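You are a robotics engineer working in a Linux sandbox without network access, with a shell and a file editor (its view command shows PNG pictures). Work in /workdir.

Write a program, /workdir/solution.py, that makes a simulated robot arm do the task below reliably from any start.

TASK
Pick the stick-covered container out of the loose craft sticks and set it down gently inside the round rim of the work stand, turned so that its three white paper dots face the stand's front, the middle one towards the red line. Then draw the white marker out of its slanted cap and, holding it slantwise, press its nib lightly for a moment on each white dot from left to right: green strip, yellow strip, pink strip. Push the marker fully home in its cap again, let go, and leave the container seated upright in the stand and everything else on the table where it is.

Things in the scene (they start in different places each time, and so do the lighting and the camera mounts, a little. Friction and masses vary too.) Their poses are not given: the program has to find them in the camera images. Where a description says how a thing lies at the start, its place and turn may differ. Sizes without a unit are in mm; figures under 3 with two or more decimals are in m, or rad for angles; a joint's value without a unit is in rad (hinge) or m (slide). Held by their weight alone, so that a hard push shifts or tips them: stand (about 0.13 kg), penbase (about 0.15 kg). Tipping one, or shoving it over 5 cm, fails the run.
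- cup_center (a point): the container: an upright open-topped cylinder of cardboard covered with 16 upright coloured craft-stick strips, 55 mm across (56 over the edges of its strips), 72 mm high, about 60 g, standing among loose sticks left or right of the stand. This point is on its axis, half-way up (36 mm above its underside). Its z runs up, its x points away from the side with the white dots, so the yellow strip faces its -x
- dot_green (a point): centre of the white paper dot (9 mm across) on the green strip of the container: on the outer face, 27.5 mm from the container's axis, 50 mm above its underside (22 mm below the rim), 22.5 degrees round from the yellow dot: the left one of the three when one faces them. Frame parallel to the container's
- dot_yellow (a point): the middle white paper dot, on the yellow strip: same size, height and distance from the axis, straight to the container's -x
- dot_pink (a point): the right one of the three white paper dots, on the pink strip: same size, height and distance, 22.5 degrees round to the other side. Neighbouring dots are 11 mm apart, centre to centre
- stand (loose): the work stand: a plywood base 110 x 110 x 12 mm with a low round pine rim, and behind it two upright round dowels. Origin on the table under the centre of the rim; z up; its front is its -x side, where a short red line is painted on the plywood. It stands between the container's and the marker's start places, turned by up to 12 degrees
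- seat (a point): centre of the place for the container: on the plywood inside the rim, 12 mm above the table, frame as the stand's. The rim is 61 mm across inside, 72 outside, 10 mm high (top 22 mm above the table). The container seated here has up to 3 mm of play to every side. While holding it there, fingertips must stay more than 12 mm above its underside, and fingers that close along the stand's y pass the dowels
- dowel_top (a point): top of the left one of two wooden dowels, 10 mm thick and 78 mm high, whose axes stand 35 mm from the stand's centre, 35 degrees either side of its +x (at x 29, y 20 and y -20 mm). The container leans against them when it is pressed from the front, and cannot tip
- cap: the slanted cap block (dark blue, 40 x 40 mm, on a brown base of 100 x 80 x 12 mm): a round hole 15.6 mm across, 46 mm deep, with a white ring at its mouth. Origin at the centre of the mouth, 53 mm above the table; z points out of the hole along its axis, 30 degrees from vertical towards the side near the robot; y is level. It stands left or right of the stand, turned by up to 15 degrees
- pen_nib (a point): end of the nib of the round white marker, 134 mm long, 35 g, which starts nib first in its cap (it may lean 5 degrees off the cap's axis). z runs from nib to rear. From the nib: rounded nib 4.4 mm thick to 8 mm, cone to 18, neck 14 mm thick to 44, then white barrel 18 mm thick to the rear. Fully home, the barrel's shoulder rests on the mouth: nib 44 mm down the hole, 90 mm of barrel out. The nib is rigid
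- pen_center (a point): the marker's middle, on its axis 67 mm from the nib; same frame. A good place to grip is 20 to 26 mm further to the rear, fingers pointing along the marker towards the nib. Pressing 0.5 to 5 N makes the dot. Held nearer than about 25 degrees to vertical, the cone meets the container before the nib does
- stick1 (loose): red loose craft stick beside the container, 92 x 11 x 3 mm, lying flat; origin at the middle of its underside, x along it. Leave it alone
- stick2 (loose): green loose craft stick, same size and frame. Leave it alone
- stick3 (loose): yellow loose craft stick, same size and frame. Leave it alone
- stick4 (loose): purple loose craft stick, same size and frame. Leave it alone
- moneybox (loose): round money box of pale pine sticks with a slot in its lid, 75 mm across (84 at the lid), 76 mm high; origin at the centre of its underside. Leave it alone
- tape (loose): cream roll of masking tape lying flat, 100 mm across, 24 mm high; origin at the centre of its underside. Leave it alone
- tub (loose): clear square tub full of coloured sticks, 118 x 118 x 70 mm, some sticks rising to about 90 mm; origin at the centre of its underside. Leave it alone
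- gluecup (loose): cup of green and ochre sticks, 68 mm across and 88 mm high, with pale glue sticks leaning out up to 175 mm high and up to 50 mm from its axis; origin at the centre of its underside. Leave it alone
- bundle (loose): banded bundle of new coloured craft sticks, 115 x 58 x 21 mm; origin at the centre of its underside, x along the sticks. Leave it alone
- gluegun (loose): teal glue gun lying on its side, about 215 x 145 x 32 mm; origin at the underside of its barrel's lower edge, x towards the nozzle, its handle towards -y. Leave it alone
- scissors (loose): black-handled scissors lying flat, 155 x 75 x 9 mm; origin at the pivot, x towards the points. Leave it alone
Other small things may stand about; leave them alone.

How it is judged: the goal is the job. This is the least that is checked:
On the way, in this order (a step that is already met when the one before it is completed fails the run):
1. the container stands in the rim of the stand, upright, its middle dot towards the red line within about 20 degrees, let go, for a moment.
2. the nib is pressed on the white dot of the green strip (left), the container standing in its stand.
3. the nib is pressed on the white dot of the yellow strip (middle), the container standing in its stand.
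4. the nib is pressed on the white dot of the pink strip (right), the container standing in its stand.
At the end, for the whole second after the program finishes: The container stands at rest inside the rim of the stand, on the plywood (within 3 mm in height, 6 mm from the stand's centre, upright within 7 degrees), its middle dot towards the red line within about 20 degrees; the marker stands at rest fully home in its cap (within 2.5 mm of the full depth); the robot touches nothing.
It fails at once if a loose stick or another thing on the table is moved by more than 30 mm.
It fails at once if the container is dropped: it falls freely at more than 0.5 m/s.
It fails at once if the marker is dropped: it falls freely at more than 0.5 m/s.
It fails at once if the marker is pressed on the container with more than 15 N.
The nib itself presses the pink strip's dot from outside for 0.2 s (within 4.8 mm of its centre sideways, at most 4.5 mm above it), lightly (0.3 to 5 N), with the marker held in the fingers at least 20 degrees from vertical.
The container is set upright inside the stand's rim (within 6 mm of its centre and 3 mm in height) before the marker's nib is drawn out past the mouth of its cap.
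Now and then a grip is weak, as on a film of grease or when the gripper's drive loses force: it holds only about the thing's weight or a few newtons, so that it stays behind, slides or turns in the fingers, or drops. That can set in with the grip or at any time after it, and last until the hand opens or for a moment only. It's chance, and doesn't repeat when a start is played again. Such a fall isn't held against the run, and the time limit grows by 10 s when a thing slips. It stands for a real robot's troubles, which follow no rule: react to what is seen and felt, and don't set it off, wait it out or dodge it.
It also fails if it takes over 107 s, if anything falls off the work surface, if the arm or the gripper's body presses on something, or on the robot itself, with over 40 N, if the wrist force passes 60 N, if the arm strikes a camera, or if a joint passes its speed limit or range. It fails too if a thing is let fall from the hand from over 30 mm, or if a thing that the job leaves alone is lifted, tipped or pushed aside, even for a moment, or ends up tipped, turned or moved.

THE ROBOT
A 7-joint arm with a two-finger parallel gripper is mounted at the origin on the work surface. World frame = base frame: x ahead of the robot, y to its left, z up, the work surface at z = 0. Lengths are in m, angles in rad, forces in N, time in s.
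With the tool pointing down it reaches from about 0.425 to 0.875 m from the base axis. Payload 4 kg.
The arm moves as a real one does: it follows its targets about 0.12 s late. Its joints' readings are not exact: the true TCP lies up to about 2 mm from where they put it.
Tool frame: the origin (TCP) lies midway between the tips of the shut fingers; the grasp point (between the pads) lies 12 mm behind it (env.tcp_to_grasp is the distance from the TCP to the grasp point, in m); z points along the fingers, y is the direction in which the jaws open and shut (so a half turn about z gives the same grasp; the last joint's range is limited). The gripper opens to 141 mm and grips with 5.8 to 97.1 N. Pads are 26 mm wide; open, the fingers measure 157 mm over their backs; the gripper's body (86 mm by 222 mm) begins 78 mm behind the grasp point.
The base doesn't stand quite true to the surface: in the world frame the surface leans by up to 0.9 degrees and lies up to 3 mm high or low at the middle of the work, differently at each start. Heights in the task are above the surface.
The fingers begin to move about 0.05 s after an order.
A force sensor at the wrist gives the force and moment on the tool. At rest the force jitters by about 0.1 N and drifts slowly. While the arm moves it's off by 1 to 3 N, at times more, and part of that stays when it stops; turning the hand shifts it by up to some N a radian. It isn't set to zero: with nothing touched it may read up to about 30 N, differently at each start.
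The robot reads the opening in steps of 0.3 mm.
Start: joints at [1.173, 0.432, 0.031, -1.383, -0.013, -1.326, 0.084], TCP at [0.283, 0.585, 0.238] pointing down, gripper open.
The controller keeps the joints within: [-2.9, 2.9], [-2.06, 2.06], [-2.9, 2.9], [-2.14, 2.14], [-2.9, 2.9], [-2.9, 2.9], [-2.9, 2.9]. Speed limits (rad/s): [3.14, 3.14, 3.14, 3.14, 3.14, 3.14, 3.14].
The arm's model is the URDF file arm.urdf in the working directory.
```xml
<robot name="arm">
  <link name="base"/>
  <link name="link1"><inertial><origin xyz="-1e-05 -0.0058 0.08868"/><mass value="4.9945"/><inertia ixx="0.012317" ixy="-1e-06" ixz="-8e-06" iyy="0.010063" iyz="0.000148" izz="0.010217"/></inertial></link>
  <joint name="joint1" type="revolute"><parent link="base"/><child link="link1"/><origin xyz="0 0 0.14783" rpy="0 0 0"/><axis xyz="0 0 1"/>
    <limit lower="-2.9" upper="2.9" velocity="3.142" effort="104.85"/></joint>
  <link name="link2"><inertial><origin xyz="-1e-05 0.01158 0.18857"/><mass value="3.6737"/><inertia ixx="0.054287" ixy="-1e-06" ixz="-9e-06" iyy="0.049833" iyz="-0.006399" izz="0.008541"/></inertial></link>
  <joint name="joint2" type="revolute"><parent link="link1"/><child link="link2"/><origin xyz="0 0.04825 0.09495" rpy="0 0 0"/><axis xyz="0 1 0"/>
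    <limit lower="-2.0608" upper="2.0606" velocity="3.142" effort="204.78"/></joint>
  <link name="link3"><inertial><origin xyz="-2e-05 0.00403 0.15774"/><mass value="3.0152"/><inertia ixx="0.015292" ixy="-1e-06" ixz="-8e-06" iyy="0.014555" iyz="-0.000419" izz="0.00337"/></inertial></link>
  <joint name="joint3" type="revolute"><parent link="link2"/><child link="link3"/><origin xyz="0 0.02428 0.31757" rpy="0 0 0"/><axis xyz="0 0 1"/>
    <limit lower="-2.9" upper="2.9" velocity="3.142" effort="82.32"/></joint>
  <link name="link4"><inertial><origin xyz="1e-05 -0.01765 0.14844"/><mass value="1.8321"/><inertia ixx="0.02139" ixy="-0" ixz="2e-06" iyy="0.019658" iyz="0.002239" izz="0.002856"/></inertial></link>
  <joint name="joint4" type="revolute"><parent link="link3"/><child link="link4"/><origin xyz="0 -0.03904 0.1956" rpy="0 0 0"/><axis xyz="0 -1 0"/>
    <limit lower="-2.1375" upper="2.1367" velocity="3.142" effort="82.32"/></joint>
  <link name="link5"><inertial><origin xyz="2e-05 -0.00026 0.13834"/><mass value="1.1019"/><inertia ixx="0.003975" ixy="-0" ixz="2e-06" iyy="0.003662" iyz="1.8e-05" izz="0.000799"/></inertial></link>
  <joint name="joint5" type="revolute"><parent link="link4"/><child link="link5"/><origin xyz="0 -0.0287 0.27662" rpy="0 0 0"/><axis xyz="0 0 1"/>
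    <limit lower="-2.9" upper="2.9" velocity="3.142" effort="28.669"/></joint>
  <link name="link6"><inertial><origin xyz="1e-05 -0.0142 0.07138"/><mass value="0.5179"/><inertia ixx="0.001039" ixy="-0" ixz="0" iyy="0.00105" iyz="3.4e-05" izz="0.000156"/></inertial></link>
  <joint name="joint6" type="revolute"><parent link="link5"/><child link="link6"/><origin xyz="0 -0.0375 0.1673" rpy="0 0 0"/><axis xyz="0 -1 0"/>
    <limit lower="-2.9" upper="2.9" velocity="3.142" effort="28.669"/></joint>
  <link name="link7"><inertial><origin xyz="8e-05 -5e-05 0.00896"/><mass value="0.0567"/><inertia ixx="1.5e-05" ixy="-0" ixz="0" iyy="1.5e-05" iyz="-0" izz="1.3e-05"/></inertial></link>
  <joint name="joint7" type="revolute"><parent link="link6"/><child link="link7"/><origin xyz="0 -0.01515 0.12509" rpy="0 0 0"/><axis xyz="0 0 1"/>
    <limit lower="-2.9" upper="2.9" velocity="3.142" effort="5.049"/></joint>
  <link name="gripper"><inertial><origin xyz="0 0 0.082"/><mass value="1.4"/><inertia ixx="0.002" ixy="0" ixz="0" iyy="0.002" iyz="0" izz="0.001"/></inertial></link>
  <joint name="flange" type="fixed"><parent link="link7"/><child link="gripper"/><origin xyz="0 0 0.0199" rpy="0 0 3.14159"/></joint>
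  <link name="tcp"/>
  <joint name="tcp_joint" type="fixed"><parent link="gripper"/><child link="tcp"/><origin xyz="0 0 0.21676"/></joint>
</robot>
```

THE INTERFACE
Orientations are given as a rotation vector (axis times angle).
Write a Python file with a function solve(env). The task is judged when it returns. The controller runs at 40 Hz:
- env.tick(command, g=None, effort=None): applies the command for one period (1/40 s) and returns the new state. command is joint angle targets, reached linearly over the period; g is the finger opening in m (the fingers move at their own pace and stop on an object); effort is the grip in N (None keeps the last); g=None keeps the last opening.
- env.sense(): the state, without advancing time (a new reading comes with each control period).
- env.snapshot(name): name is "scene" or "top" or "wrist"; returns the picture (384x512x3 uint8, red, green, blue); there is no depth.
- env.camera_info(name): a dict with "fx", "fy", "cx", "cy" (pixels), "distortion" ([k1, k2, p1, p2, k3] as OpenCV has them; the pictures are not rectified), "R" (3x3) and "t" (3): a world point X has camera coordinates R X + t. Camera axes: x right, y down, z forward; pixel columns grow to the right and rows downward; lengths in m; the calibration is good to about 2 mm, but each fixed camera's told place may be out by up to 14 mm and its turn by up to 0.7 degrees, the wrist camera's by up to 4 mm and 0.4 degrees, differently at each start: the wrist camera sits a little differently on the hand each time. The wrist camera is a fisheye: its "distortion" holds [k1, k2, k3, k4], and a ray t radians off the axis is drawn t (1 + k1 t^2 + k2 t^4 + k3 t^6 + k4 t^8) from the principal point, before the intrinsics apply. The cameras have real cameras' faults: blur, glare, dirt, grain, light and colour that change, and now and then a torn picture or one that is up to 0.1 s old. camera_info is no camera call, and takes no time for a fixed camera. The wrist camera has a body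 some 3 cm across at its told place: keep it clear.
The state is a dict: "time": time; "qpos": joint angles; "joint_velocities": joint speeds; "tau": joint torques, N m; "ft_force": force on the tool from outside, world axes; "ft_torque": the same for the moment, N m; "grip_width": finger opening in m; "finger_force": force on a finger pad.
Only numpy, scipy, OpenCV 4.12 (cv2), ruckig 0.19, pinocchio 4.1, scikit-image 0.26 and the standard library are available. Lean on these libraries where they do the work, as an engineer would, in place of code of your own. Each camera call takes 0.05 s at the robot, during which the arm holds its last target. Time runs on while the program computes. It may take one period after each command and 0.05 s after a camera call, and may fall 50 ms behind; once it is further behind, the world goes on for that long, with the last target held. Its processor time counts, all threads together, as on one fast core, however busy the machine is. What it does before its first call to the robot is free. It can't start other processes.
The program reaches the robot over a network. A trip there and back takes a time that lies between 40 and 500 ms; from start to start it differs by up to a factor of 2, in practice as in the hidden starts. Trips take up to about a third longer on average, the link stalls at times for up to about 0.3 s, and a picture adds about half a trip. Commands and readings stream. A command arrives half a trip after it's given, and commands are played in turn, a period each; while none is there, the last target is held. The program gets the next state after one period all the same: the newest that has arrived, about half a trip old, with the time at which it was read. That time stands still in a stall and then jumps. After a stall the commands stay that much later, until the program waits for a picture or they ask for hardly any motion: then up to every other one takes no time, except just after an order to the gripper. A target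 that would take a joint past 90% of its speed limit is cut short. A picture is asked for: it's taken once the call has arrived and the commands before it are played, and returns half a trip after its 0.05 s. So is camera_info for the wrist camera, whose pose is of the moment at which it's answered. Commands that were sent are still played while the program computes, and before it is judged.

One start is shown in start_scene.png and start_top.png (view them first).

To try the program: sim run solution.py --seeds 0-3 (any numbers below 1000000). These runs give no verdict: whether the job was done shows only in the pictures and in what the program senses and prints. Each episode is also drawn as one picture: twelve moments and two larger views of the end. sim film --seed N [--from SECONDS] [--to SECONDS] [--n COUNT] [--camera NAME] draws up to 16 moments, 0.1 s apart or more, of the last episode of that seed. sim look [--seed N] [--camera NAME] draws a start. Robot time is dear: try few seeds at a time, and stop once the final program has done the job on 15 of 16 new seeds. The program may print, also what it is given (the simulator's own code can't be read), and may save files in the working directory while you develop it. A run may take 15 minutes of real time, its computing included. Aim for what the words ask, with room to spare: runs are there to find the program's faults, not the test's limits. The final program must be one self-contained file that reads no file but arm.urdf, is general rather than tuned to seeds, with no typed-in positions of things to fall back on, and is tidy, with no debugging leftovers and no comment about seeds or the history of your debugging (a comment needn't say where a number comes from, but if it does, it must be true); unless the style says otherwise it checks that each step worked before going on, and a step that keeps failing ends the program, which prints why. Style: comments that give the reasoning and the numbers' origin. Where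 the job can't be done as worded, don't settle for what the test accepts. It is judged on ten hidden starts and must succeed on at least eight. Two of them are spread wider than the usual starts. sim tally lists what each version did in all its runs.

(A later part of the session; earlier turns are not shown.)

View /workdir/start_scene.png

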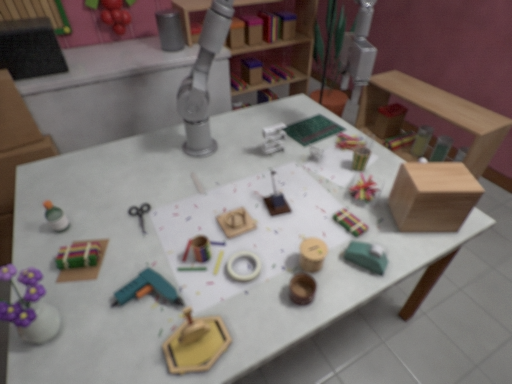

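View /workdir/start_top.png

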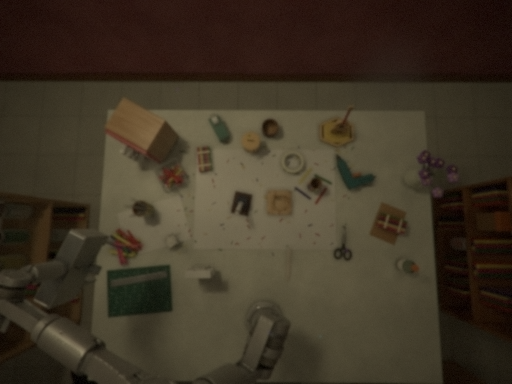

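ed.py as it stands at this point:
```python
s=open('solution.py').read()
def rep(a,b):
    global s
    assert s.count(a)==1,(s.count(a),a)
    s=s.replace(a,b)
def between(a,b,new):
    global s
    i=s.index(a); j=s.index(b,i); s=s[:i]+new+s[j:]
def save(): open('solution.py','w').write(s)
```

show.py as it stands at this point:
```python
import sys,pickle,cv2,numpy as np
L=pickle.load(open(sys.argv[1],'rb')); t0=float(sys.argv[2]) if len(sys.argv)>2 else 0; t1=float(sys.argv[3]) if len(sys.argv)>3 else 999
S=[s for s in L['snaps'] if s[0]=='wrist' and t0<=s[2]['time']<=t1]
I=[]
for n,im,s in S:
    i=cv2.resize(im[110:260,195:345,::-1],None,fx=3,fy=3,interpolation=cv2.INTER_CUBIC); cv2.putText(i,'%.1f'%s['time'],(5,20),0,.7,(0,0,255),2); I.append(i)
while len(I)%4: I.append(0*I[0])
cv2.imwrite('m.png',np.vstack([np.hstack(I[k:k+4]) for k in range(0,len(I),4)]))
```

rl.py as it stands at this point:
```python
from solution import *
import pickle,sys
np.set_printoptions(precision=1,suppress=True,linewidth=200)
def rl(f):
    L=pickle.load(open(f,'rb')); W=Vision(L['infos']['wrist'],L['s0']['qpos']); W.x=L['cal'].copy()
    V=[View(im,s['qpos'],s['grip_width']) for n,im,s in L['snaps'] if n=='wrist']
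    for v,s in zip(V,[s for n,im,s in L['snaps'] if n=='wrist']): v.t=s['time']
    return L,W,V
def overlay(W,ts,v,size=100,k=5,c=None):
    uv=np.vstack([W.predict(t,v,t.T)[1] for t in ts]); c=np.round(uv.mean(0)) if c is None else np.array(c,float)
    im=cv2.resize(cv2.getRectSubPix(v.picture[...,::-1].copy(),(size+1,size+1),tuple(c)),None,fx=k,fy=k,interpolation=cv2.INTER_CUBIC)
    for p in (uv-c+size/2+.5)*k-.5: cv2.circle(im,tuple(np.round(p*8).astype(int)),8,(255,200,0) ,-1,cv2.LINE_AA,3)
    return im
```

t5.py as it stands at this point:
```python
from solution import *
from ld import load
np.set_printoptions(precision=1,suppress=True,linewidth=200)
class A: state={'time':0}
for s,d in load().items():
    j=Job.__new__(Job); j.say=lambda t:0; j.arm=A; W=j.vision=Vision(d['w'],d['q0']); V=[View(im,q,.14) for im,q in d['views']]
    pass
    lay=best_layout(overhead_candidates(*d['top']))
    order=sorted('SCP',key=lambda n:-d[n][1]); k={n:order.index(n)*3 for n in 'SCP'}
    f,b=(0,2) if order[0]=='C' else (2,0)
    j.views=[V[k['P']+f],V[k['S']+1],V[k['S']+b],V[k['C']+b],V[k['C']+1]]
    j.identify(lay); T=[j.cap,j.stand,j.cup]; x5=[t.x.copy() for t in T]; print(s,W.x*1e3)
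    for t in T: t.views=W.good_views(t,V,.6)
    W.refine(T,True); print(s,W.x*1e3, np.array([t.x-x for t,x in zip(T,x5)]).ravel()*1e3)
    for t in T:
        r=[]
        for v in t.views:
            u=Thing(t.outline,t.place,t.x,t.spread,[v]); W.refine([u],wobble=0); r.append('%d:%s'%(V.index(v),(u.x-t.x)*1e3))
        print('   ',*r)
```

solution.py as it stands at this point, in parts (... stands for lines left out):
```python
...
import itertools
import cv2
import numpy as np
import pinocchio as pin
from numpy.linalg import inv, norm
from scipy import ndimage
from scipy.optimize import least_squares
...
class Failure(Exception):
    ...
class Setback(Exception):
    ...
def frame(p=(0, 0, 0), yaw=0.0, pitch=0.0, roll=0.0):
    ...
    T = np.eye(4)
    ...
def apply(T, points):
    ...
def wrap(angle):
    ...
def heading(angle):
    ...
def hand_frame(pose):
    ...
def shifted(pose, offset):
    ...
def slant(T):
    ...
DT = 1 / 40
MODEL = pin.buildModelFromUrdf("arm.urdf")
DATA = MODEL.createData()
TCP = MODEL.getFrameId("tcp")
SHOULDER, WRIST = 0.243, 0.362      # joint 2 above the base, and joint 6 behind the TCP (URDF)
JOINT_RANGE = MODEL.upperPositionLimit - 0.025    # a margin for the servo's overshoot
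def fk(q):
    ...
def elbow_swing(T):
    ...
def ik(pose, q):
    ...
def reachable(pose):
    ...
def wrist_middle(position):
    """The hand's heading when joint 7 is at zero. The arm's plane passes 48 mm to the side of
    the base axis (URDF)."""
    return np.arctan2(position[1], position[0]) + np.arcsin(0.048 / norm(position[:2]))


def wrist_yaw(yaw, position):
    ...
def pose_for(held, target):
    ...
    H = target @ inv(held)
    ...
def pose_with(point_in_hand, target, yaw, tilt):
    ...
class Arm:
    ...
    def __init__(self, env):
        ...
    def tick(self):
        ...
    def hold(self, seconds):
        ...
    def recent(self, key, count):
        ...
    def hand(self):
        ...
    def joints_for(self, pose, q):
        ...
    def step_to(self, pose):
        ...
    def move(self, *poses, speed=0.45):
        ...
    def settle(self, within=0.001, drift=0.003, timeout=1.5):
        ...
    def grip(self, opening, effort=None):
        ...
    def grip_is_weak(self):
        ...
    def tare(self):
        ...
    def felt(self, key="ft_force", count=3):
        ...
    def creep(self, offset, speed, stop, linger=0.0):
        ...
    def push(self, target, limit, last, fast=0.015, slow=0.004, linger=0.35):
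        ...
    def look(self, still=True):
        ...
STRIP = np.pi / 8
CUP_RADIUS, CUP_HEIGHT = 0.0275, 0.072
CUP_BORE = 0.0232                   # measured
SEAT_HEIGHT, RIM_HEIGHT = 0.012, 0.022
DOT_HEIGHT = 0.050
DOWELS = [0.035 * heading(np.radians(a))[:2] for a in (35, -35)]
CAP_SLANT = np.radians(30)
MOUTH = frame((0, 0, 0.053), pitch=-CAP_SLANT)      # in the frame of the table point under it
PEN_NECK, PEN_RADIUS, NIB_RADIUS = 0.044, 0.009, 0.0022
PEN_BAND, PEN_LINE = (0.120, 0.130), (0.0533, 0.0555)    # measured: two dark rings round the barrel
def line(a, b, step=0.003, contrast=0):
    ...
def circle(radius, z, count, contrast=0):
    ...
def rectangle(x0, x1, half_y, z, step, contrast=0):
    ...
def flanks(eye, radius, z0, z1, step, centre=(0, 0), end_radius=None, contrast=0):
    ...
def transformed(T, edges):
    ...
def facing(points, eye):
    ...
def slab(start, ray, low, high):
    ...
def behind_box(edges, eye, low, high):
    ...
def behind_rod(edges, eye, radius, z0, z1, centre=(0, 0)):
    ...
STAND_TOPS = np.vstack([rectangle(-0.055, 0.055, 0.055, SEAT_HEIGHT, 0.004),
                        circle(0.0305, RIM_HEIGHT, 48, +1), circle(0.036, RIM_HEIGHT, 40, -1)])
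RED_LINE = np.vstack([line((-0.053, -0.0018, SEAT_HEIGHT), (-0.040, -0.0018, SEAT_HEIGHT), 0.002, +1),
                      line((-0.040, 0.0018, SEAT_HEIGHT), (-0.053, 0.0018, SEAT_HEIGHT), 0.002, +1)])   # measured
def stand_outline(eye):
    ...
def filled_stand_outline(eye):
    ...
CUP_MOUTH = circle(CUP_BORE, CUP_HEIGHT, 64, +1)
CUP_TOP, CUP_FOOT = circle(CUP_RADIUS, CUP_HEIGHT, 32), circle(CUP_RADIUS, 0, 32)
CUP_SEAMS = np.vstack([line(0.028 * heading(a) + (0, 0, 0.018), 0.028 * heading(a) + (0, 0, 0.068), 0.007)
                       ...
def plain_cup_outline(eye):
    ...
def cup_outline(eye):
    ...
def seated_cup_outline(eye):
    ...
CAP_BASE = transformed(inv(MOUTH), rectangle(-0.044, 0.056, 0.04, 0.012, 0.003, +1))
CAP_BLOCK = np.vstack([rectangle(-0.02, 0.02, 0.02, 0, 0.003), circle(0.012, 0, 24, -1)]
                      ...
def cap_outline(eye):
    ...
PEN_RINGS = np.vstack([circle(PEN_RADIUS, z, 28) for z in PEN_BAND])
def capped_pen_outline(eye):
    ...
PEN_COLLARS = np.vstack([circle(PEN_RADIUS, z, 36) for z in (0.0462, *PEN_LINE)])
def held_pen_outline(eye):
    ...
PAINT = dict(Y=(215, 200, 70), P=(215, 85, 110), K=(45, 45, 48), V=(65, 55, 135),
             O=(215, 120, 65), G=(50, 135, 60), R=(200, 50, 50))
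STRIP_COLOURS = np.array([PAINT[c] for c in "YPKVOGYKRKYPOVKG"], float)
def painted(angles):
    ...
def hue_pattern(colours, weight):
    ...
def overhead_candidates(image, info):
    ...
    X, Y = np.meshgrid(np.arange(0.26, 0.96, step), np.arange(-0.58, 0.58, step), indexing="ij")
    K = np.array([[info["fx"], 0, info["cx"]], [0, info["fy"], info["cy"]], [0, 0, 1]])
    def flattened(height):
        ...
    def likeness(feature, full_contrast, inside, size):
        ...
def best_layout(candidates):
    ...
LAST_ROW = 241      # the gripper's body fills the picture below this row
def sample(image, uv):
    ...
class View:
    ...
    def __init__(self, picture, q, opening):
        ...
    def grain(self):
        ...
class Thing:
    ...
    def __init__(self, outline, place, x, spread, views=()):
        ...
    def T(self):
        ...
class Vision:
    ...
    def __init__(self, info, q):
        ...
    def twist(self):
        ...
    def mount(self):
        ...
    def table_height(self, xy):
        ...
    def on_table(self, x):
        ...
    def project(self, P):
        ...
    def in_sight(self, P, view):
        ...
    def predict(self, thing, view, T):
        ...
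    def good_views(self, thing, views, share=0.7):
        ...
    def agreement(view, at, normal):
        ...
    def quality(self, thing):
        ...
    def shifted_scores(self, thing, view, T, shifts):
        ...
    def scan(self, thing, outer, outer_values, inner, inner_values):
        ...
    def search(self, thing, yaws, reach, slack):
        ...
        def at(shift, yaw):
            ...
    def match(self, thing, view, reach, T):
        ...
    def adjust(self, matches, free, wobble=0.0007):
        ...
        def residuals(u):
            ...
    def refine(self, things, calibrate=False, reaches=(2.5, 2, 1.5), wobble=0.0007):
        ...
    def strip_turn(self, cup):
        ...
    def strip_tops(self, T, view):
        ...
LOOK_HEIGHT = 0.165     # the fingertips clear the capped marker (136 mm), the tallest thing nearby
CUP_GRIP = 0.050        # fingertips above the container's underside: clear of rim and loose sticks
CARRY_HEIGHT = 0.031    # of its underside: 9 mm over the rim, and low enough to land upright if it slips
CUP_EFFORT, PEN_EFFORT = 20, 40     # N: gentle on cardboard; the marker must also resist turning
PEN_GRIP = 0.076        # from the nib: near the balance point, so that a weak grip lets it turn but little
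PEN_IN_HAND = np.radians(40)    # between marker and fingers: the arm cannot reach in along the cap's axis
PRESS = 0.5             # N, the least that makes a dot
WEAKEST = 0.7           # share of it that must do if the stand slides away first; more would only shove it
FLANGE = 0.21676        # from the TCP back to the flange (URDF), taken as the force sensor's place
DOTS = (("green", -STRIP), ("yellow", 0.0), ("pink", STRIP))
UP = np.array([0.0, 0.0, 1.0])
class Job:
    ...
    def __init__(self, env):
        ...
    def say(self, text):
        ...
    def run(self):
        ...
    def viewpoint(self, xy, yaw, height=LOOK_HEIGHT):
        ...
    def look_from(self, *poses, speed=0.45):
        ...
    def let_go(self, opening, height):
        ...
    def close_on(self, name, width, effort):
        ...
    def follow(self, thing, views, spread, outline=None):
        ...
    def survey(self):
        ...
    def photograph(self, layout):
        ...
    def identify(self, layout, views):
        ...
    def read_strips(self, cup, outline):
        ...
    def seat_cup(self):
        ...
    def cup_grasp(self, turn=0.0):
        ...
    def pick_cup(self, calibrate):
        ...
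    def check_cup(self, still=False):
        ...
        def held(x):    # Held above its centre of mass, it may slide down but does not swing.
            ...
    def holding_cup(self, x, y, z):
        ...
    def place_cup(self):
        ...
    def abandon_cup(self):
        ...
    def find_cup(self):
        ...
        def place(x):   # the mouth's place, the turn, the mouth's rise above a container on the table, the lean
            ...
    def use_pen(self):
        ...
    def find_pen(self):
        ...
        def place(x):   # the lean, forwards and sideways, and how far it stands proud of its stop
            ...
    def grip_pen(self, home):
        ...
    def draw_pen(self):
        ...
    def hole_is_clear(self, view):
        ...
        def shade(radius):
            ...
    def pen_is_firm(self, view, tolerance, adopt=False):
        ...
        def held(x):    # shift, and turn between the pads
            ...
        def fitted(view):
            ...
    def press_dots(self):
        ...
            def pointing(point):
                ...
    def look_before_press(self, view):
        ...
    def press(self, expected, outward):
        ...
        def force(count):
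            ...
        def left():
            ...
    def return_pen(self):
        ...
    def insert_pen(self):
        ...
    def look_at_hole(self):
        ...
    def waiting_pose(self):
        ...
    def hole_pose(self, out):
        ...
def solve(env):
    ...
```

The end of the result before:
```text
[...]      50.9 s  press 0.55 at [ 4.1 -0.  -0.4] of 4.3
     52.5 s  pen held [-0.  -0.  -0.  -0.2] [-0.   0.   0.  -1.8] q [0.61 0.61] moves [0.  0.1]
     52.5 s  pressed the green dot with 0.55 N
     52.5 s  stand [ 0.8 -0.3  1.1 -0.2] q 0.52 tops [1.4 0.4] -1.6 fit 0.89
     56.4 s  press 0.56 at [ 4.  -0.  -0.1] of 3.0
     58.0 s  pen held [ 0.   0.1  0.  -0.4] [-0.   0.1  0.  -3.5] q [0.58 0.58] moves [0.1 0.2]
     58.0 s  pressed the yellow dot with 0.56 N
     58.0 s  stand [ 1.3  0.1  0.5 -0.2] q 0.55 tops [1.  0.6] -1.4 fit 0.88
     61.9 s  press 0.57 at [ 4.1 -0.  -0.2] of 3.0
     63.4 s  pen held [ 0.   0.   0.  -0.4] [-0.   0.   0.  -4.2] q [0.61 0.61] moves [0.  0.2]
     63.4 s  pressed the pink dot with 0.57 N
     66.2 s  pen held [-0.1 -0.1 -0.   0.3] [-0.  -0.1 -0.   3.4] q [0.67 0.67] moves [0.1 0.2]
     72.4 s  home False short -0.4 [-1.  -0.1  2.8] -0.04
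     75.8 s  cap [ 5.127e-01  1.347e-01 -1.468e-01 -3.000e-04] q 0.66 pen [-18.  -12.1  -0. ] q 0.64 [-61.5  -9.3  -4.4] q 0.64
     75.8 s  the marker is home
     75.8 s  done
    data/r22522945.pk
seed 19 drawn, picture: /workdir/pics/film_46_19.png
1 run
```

```bash
cd /workdir && cp master.py solution.py && python3 - <<'E'
from ed import *
rep('''"""The hand's heading when joint 7 is at zero. The arm's plane passes 48 mm to the side of
    the base axis (URDF)."""''','''"""The hand's heading when joint 7 is at zero and the elbow upright. The arm's plane passes
    48 mm to the side of the base axis (URDF)."""''')
save()
E
cp solution.py master.py; grep -v '#DBG' master.py > solution.py; md5sum solution.py; : > final.log; sim run solution.py --seeds 104-107 2>&1 | tee -a final.log
```

```text
a18f07416e3ce66845a06aae55f34c5e  solution.py
seed 104: ran (91.26 s, 2.56 s of it while the program computed)
  peaks (forces smoothed over 0.04 s; joint_speed as a share of its limit): {'wrist_N': 10.38, 'joint_speed': 0.72}
  printed:
     11.7 s  found cap at [ 0.529 -0.238] turned 1 deg, stand at [ 0.591 -0.077] turned -8 deg, cup at [0.656 0.134] turned -148 deg
     35.2 s  container [-0.9  0.7  0.2] mm from the seat, turned 1 deg, leaning 0 deg
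     43.6 s  the marker did not come out with the fingers
     47.3 s  the marker stuck 41 mm short of home
     69.9 s  pressed the green dot with 0.66 N
     74.3 s  pressed the yellow dot with 0.52 N
     78.9 s  pressed the pink dot with 0.55 N
     89.8 s  the marker is home
     89.8 s  done
seed 105: ran (95.0 s, 3.01 s of it while the program computed)
  peaks (forces smoothed over 0.04 s; joint_speed as a share of its limit): {'wrist_N': 21.5, 'joint_speed': 0.68}
  printed:
     13.6 s  found cap at [0.573 0.137] turned 7 deg, stand at [ 0.498 -0.015] turned 0 deg, cup at [ 0.66  -0.209] turned -162 deg
     29.4 s  the container met the rim
     32.9 s  the container met the rim
     36.7 s  the container met the rim
     37.0 s  the container does not go into the rim
     44.2 s  container [ 0.5 -0.9  4.9] mm from the seat, turned 5 deg, leaning 2 deg
     53.9 s  the container met the rim
     57.8 s  the container met the rim
     61.6 s  the container met the rim
     61.9 s  the container does not go into the rim
     69.0 s  container [-22.8  -2.7  14.7] mm from the seat, turned -3 deg, leaning 28 deg
     79.2 s  the container met the rim
     82.4 s  the container met the rim
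     85.8 s  the container met the rim
     86.2 s  the container does not go into the rim
    Stopped: the container is not standing where it was let go
seed 106: ran (71.68 s, 2.02 s of it while the program computed)
  peaks (forces smoothed over 0.04 s; joint_speed as a share of its limit): {'wrist_N': 6.92, 'joint_speed': 0.74}
  printed:
     13.4 s  found cap at [ 0.484 -0.248] turned -12 deg, stand at [ 0.614 -0.078] turned -1 deg, cup at [0.581 0.145] turned 4 deg
     31.5 s  container [0.3 2.1 1.3] mm from the seat, turned -0 deg, leaning 0 deg
     48.8 s  pressed the green dot with 0.52 N
     53.6 s  pressed the yellow dot with 0.54 N
     58.4 s  pressed the pink dot with 0.56 N
     70.2 s  the marker is home
     70.2 s  done
seed 107: ran (70.88 s, 2.57 s of it while the program computed)
  peaks (forces smoothed over 0.04 s; joint_speed as a share of its limit): {'wrist_N': 6.78, 'joint_speed': 0.71}
  printed:
     11.2 s  found cap at [0.663 0.166] turned -8 deg, stand at [ 0.528 -0.115] turned 6 deg, cup at [ 0.591 -0.252] turned -69 deg
     30.0 s  container [-0.3  2.1  1. ] mm from the seat, turned 2 deg, leaning 1 deg
     47.5 s  pressed the green dot with 0.54 N
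     51.9 s  pressed the yellow dot with 0.52 N
     56.5 s  pressed the pink dot with 0.59 N
     69.5 s  the marker is home
     69.5 s  done
seed 104 drawn, picture: /workdir/pics/film_50_104.png
seed 105 drawn, picture: /workdir/pics/film_50_105.png
seed 106 drawn, picture: /workdir/pics/film_50_106.png
seed 107 drawn, picture: /workdir/pics/film_50_107.png
4 run
```

View /workdir/pics/film_50_105.png

```bash
cd /workdir && sim film --seed 105 --from 13 --to 45 --n 16; sim film --seed 104 --from 39 --to 60 --n 16
```

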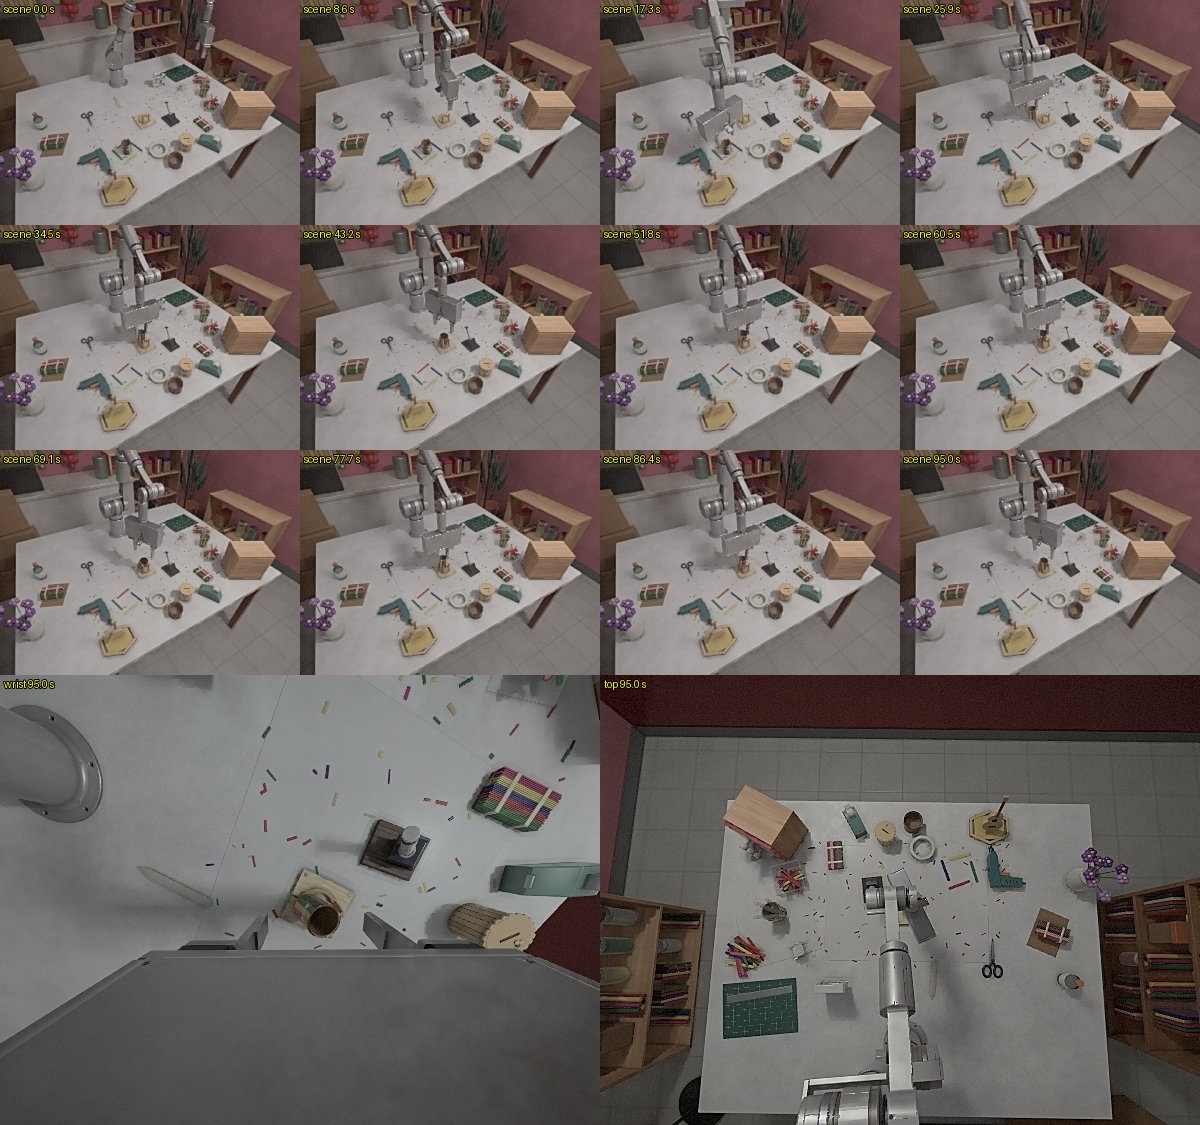

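```text
picture: /workdir/pics/part_1_105.png
picture: /workdir/pics/part_2_104.png
```

```bash
cd /workdir && cat > hook3.py <<'E'

_say = Job.say
def say(self, t):
    _say(self, t)
    if self.arm.state['time'] > 56: raise Failure('dev stop')
Job.say = say
E
cat master.py hook3.py wrap.py > dev.py; sim run dev.py --seeds 104,105 2>&1 | tee -a runs.log
```

View /workdir/pics/part_2_104.png

```text
seed 104: ran (59.51 s, 1.96 s of it while the program computed)
  peaks (forces smoothed over 0.04 s; joint_speed as a share of its limit): {'wrist_N': 10.42, 'joint_speed': 0.72}
  printed:
     11.8 s  cap 0.58 views 3
     11.8 s  stand 0.52 views 4
     11.8 s  cup 0.70 views 3
     11.8 s  strips -147.9 0.84 0.28
     11.8 s  found cap at [ 0.529 -0.237] turned 1 deg, stand at [ 0.591 -0.077] turned -9 deg, cup at [0.656 0.134] turned -147 deg
     11.8 s  cal [  -1.2   -0.8   -0.6   -0.4    0.8   -0.    -0.4   -3.8   17.6 -134.4
      -18.2] q [0.59, 0.54, 0.66]
     22.6 s  held [ 1.   0.5 -1.7 -4.2] q 0.59 0.58
     23.4 s  held [-0.2 -0.  -0.6  2. ] q 0.59 0.60
     25.4 s  held [-0.3  0.   0.2 -1.6] q 0.58 0.58
     27.9 s  held [ 0.2 -0.1  0.3  4.3] q 0.52 0.53
     27.9 s  stand moved [ 0.3 -0.1  4.1 -0.1] q 0.53
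     30.8 s  gap 0.9
     35.3 s  seated q 0.64
     35.3 s  strips -7.3 0.88 0.40
     35.3 s  container [-0.8  0.1  0.4] mm from the seat, turned 1 deg, leaning 1 deg
     38.5 s  cap [ 0.5287 -0.2376  0.0158  0.001 ] q 0.60 pen [-26.7   0.4  -0. ] q 0.40 [-61.4  14.5  -3.9] q 0.40
     43.1 s  hole 101 ring 132 179
     43.1 s  pen held [-0.3 -0.1  1.   1.3] [  0.   -0.3  -1.9 173.8] q [0.43 0.49] moves [1.  8.5]
     43.4 s  pen held [-0.3 -0.1  1.   1.4] [  0.   -0.2  -1.9 176. ] q [0.44 0.51] moves [1.  8.6]
     43.4 s  the marker did not come out with the fingers
     44.9 s  pen held [ 0.   0.1  0.1 -0.3] [  -0.    -0.     3.  -170.4] q [0.48 0.53] moves [0.  7.3]
     47.0 s  home True short 40.1 [-2.3  0.7  6.6] 0.48
     47.0 s  the marker stuck 40 mm short of home
     48.6 s  pen held [ 0.   0.   0.1 -0.3] [  -0.    -0.     2.9 -161.3] q [0.49 0.6 ] moves [0.  6.9]
     48.9 s  pen held [ 0.  -0.   0.  -0.6] [  -0.    -0.     2.9 -161.6] q [0.49 0.61] moves [0.1 6.9]
     54.6 s  home False short 0.4 [-0.6  0.3  3. ] 0.28
     58.0 s  cap [ 0.5307 -0.2383  0.0126  0.0008] q 0.63 pen [-56.4 -14.8   0. ] q 0.63 [-61.5 -17.1  -0.2] q 0.61
    Stopped: dev stop
    data/r22924672.pk
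seed 105: ran (57.55 s, 3.19 s of it while the program computed)
  peaks (forces smoothed over 0.04 s; joint_speed as a share of its limit): {'wrist_N': 18.64, 'joint_speed': 0.68}
  printed:
     13.6 s  cap 0.68 views 3
     13.6 s  stand 0.42 views 4
     13.6 s  cup 0.69 views 3
     13.6 s  strips -162.5 0.93 0.47
     13.6 s  found cap at [0.573 0.137] turned 7 deg, stand at [ 0.498 -0.015] turned 0 deg, cup at [ 0.66  -0.208] turned -162 deg
     13.6 s  cal [ -4.4   0.3   0.5  -1.6   1.4   1.    0.4  -8.1   1.9  19.2 -12.3] q [0.68, 0.39, 0.7]
     21.5 s  held [ 0.6  0.2  1.3 -9.1] q 0.59 0.60
     22.6 s  held [  0.2  -0.    0.9 -15.6] q 0.64 0.65
     25.8 s  held [-0.   0.3 -0.4 15.4] q 0.59 0.60
     28.0 s  held [ 0.2 -0.1  0.3  3.4] q 0.59 0.60
     28.0 s  stand moved [-16.8  -1.3  19.2   0.1] q 0.31
     30.1 s  gap 10.9
     30.1 s  the container met the rim
     31.8 s  held [-0.  -0.   0.   8.5] q 0.56 0.57
     31.8 s  stand moved [ 0.9  0.2  0.7 -0.1] q 0.29
     33.8 s  gap 10.4
     33.8 s  the container met the rim
     35.3 s  held [ 0.1 -0.   0.   2.6] q 0.55 0.55
     35.3 s  stand moved [ 1.   0.7  2.3 -0.1] q 0.17
     37.2 s  gap 10.2
     37.2 s  the container met the rim
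     37.5 s  the container does not go into the rim
     44.8 s  seated q 0.37
     44.8 s  strips 2.7 0.92 0.33
     44.8 s  container [-6.5 -1.6  9.6] mm from the seat, turned 3 deg, leaning 12 deg
     50.5 s  held [  0.    0.3  -0.4 -33.3] q 0.60 0.61
     51.1 s  held [ 0.   0.   0.1 -6.1] q 0.56 0.56
     52.8 s  held [ 0.   0.1  0.2 -3.6] q 0.60 0.60
     52.8 s  stand moved [-15.7  -1.   -3.4   0.1] q 0.32
     54.7 s  gap 11.8
     54.7 s  the container met the rim
     56.1 s  held [ 0.  -0.   0.2  7.3] q 0.58 0.58
    Stopped: dev stop
    data/r22930169.pk
seed 104 drawn, picture: /workdir/pics/film_52_104.png
seed 105 drawn, picture: /workdir/pics/film_52_105.png
2 run
```

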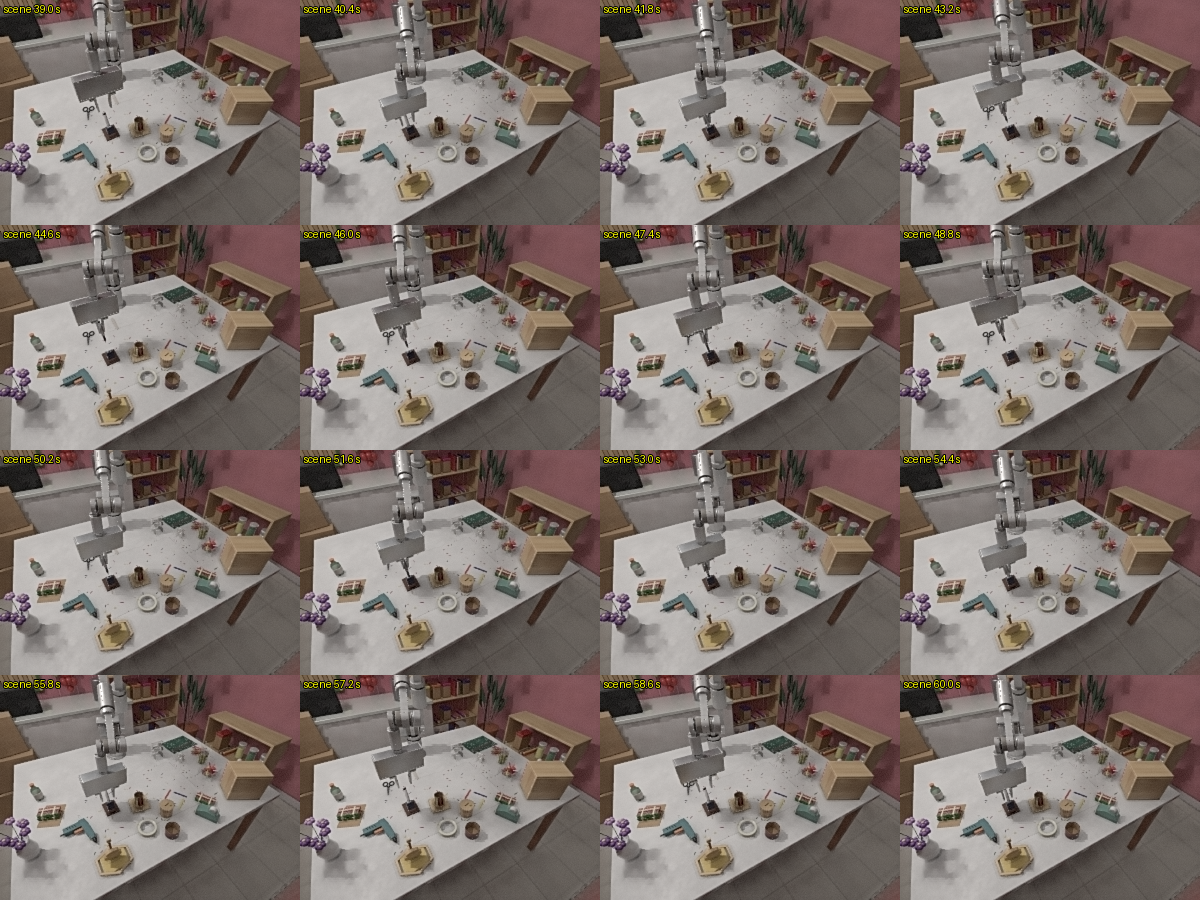

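```bash
cd /workdir && python3 show.py data/r22924672.pk 38 49 && cp m.png m3.png && cat > t5.py <<'E'
from rl import *
L,W,V=rl('data/r22930169.pk'); print([round(v.t,1) for v in V])
ims=[]
st=Thing(filled_stand_outline,W.on_table,[0.498,-0.015,0,0],[.001,.001,.01,.0005])
for v in [V[1],V[2]]+[v for v in V if 27<v.t<46][:1]+[v for v in V if 36<v.t<46]:
    st.views=[v]; st.x=st.prior.copy(); W.refine([st]); print(v.t,st.x*1e3,W.quality(st))
    c=np.round(W.predict(st,v,st.T)[1].mean(0))
    ims.append(np.vstack([cv2.resize(cv2.getRectSubPix(v.picture[...,::-1].copy(),(121,121),tuple(c)),None,fx=3,fy=3,interpolation=cv2.INTER_CUBIC),overlay(W,[st],v,120,3,c)]))
a=np.hstack(ims); b=cv2.imread('m3.png'); w=max(a.shape[1],b.shape[1]); P=lambda i:np.pad(i,((0,0),(0,w-i.shape[1]),(0,0)))
cv2.imwrite('m.png',np.vstack([P(a),P(b)]))
E
python3 t5.py
```

View /workdir/m.png

```text
[3.7, 6.0, 8.4, 10.6, 13.6, 18.9, 21.5, 22.6, 25.8, 28.0, 31.8, 35.3, 41.8, 44.8, 48.0, 50.5, 51.1, 52.8, 56.1]
5.9917 [498.5 -15.3  -1.7  -0. ] 0.15774372220039368
8.3583 [497.6 -15.4   0.8   0.1] 0.3224969804286957
27.9917 [498.2 -15.6   0.1   0.1] 0.17746928334236145
41.7583 [498.  -15.3   3.7   0.1] 0.21456079185009003
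44.75 [496.9 -15.3   2.3   0. ] 0.41029590368270874
```

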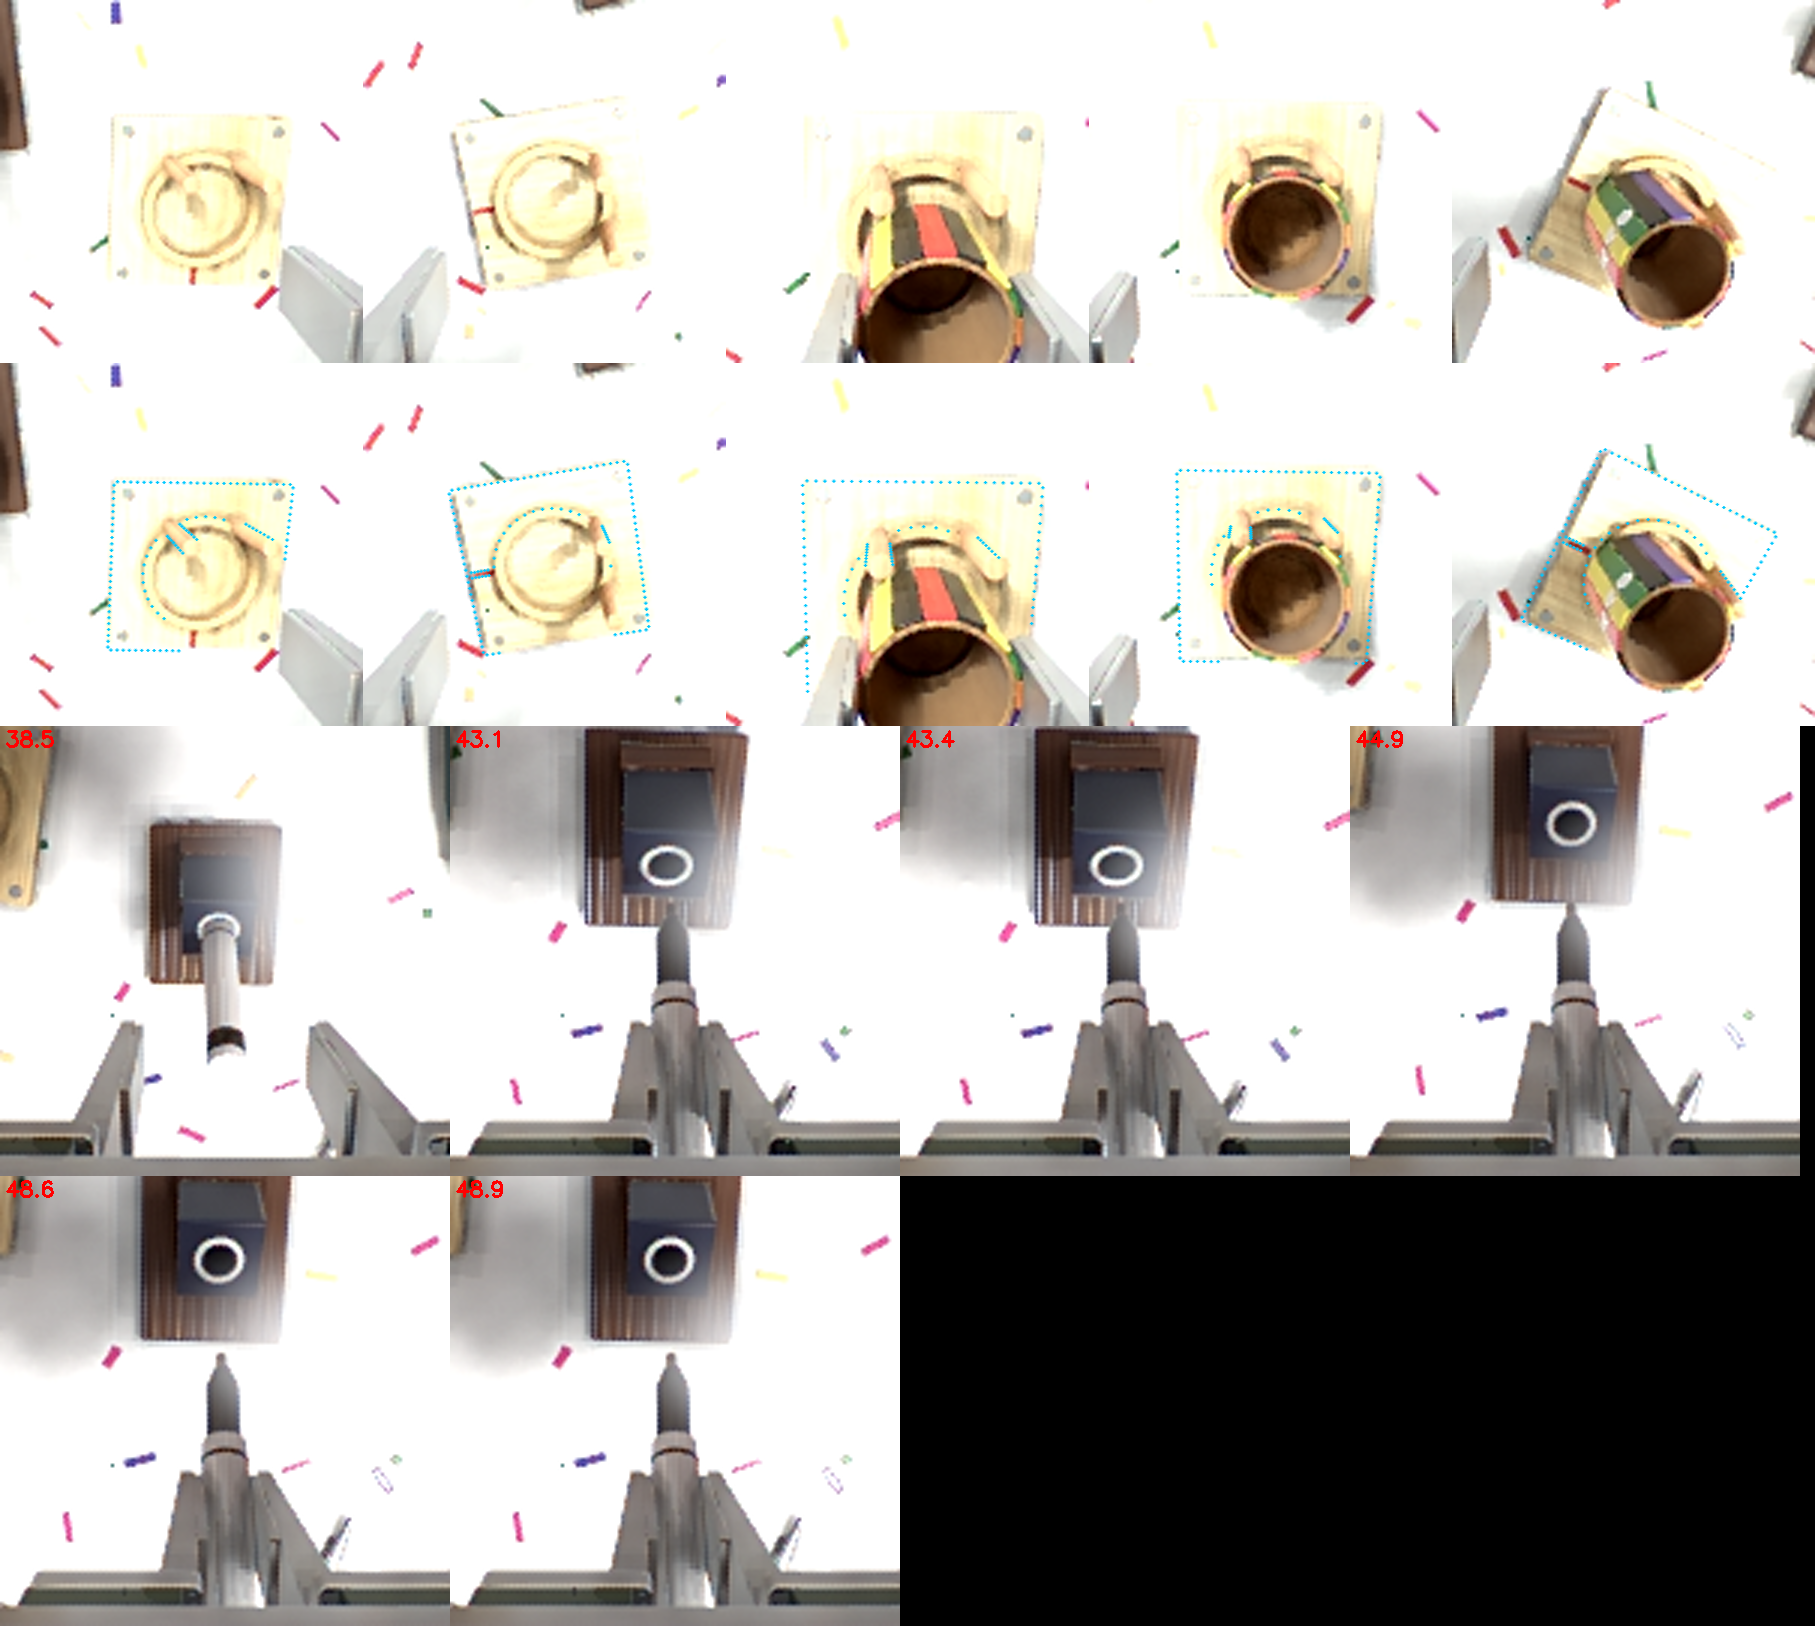

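```bash
cd /workdir && cat > t6.py <<'E'
from rl import *
import glob,os,re
for f in sorted(glob.glob('data/r*.pk'),key=os.path.getmtime)[-30:]:
    L=pickle.load(open(f,'rb'))
    if len(L['cal'])!=11: continue
    for l in L['out'].splitlines():
        m=re.search(r'pen held.*q \[(.*)\] moves \[(.*)\]',l)
        if m:
            q=np.array(m[1].split(),float); mv=np.array(m[2].split(),float)
            if q[1]-q[0]>0.025 and mv[1]>1.5: print(f[5:14],l)
    L,W,V=rl(f)
    capx=None
    for l in L['out'].splitlines():
        if re.search(r's  cap \[',l):
            capx=np.array(l.split('[')[1].split(']')[0].split(),float); kind='CAPPED'
        elif re.search(r's  hole ',l): kind='clear'
        else: continue
        v=min(V,key=lambda v:abs(v.t-float(l.split()[0])))
        C=inv(v.hand@W.mount())@W.on_table(capx)@MOUTH
        sh=lambda r:sample(v.image,W.project(apply(C,circle(r,0,16)[:,:3]))).mean(1)
        c=np.max([sh(r) for r in (.009,.01,.011,.012)],0)-np.min([sh(r) for r in (.003,.005)],0)
        print('      ',kind,round(float(np.median(c))),round(float(c.min()/np.median(c)),2),end=';')
    print()
E
python3 t6.py; grep -h "stand moved\|s  stand \[" runs.log | awk '{for(i=1;i<=NF;i++) if($i=="q") print $(i+1)}' | sort | head -20 | tr '\n' ' '
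```

```text
       CAPPED 9 0.57;       clear 175 0.94;       CAPPED 19 0.09;
r19462194  61.9 s  pen held [ 1.9 -0.  -1.3 -0.7] [  0.   -0.5  -4.1 -44.2] q [0.56 0.74] moves [2.3 5.4]
r19462194  62.3 s  pen held [ 1.9 -0.1 -1.3 -0.7] [  0.   -0.5  -4.1 -44. ] q [0.56 0.74] moves [2.3 5.4]
r19462194 117.6 s  pen held [ 3.  -0.6 -1.6 -4.2] [ -0.   -0.6  -3.2 -61.9] q [0.68 0.74] moves [3.5 5.6]
r19462194 118.0 s  pen held [ 3.  -0.6 -1.6 -4. ] [ -0.   -0.6  -3.2 -61.9] q [0.68 0.74] moves [3.5 5.6]
       CAPPED -18 2.85;       clear 168 0.89;       CAPPED -9 6.03;       clear 174 0.92;       CAPPED 9 -4.06;       clear 174 0.94;
       CAPPED 43 -0.04;       clear 188 0.76;       CAPPED 42 -0.08;
       CAPPED -3 14.78;       clear 174 0.85;       CAPPED -25 2.15;
       CAPPED -12 3.82;       clear 148 0.86;       CAPPED -26 2.16;
       CAPPED 26 -0.22;       clear 199 0.91;       CAPPED 41 0.03;       clear 191 0.73;       CAPPED 26 0.02;
       CAPPED 56 0.1;       clear 202 0.7;       CAPPED 52 -0.1;
       CAPPED 52 0.58;       clear 154 0.56;       CAPPED 60 0.33;
       CAPPED -11 3.13;       clear 150 0.69;       CAPPED -8 4.98;
       CAPPED 42 -0.45;       clear 219 0.87;       CAPPED 44 -0.22;
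       CAPPED 29 0.09;       clear 200 0.91;       CAPPED 21 -0.02;
       CAPPED 62 0.05;       clear 195 0.58;       CAPPED 59 0.04;
       CAPPED 29 -0.96;       clear 210 0.85;       CAPPED 27 -1.63;
       CAPPED 5 -6.72;       clear 196 0.84;
       CAPPED 10 -3.35;       clear 208 0.85;       CAPPED 17 -2.33;
       CAPPED 27 -0.08;       clear 200 0.93;       CAPPED 25 -0.26;
       CAPPED 47 -0.31;       clear 236 0.91;       CAPPED 53 -0.08;
r20867523  51.5 s  pen held [-0.5  0.2  1.8  2.2] [-0.   0.2  1.3 86.4] q [0.45 0.67] moves [1.8 5.6]
r20867523  52.0 s  pen held [-0.5  0.1  1.8  2. ] [-0.   0.2  1.3 86.1] q [0.44 0.67] moves [1.8 5.6]
r20867523  74.7 s  pen held [ 0.1  0.2  0.1 -1.4] [ -0.    0.1   0.6 -59.3] q [0.55 0.6 ] moves [0.1 2.6]
       CAPPED 3 -13.29;       clear 194 0.82;       CAPPED 10 -4.8;       clear 189 0.78;       CAPPED -11 3.04;
       CAPPED 35 0.23;       clear 182 0.46;       CAPPED 29 -0.11;
       CAPPED 50 -0.08;       clear 192 0.94;       CAPPED 38 -0.3;
       CAPPED 45 0.25;       clear 165 0.62;       CAPPED 41 0.38;       clear 112 0.6;       CAPPED 53 0.3;       CAPPED 41 0.26;
       CAPPED 7 -6.23;       clear 193 0.83;       CAPPED 2 -18.93;       clear 192 0.68;       CAPPED 22 -1.6;       CAPPED 8 -4.92;
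       CAPPED 6 -5.81;       CAPPED -9 4.2;       CAPPED -1 31.2;
       CAPPED 84 0.24;       clear 224 0.82;       CAPPED 73 0.07;       clear 191 0.69;       CAPPED 69 0.2;
       CAPPED 39 -0.06;       clear 209 0.92;       CAPPED 44 0.01;       clear 208 0.81;       CAPPED 30 -0.1;
       CAPPED 71 0.15;       clear 232 0.96;       CAPPED 74 0.01;
       CAPPED 55 0.3;       clear 218 0.66;       CAPPED 47 0.3;
       CAPPED 28 -0.07;       clear 201 0.84;       CAPPED 36 -0.1;
r22924672  43.1 s  pen held [-0.3 -0.1  1.   1.3] [  0.   -0.3  -1.9 173.8] q [0.43 0.49] moves [1.  8.5]
r22924672  43.4 s  pen held [-0.3 -0.1  1.   1.4] [  0.   -0.2  -1.9 176. ] q [0.44 0.51] moves [1.  8.6]
r22924672  44.9 s  pen held [ 0.   0.1  0.1 -0.3] [  -0.    -0.     3.  -170.4] q [0.48 0.53] moves [0.  7.3]
r22924672  48.6 s  pen held [ 0.   0.   0.1 -0.3] [  -0.    -0.     2.9 -161.3] q [0.49 0.6 ] moves [0.  6.9]
r22924672  48.9 s  pen held [ 0.  -0.   0.  -0.6] [  -0.    -0.     2.9 -161.6] q [0.49 0.61] moves [0.1 6.9]
       CAPPED 60 0.35;       clear 92 0.4;       CAPPED 66 0.29;

0.15 0.15 0.15 0.17 0.18 0.18 0.18 0.18 0.18 0.18 0.18 0.18 0.18 0.27 0.29 0.31 0.32 0.43 0.43 0.45
```

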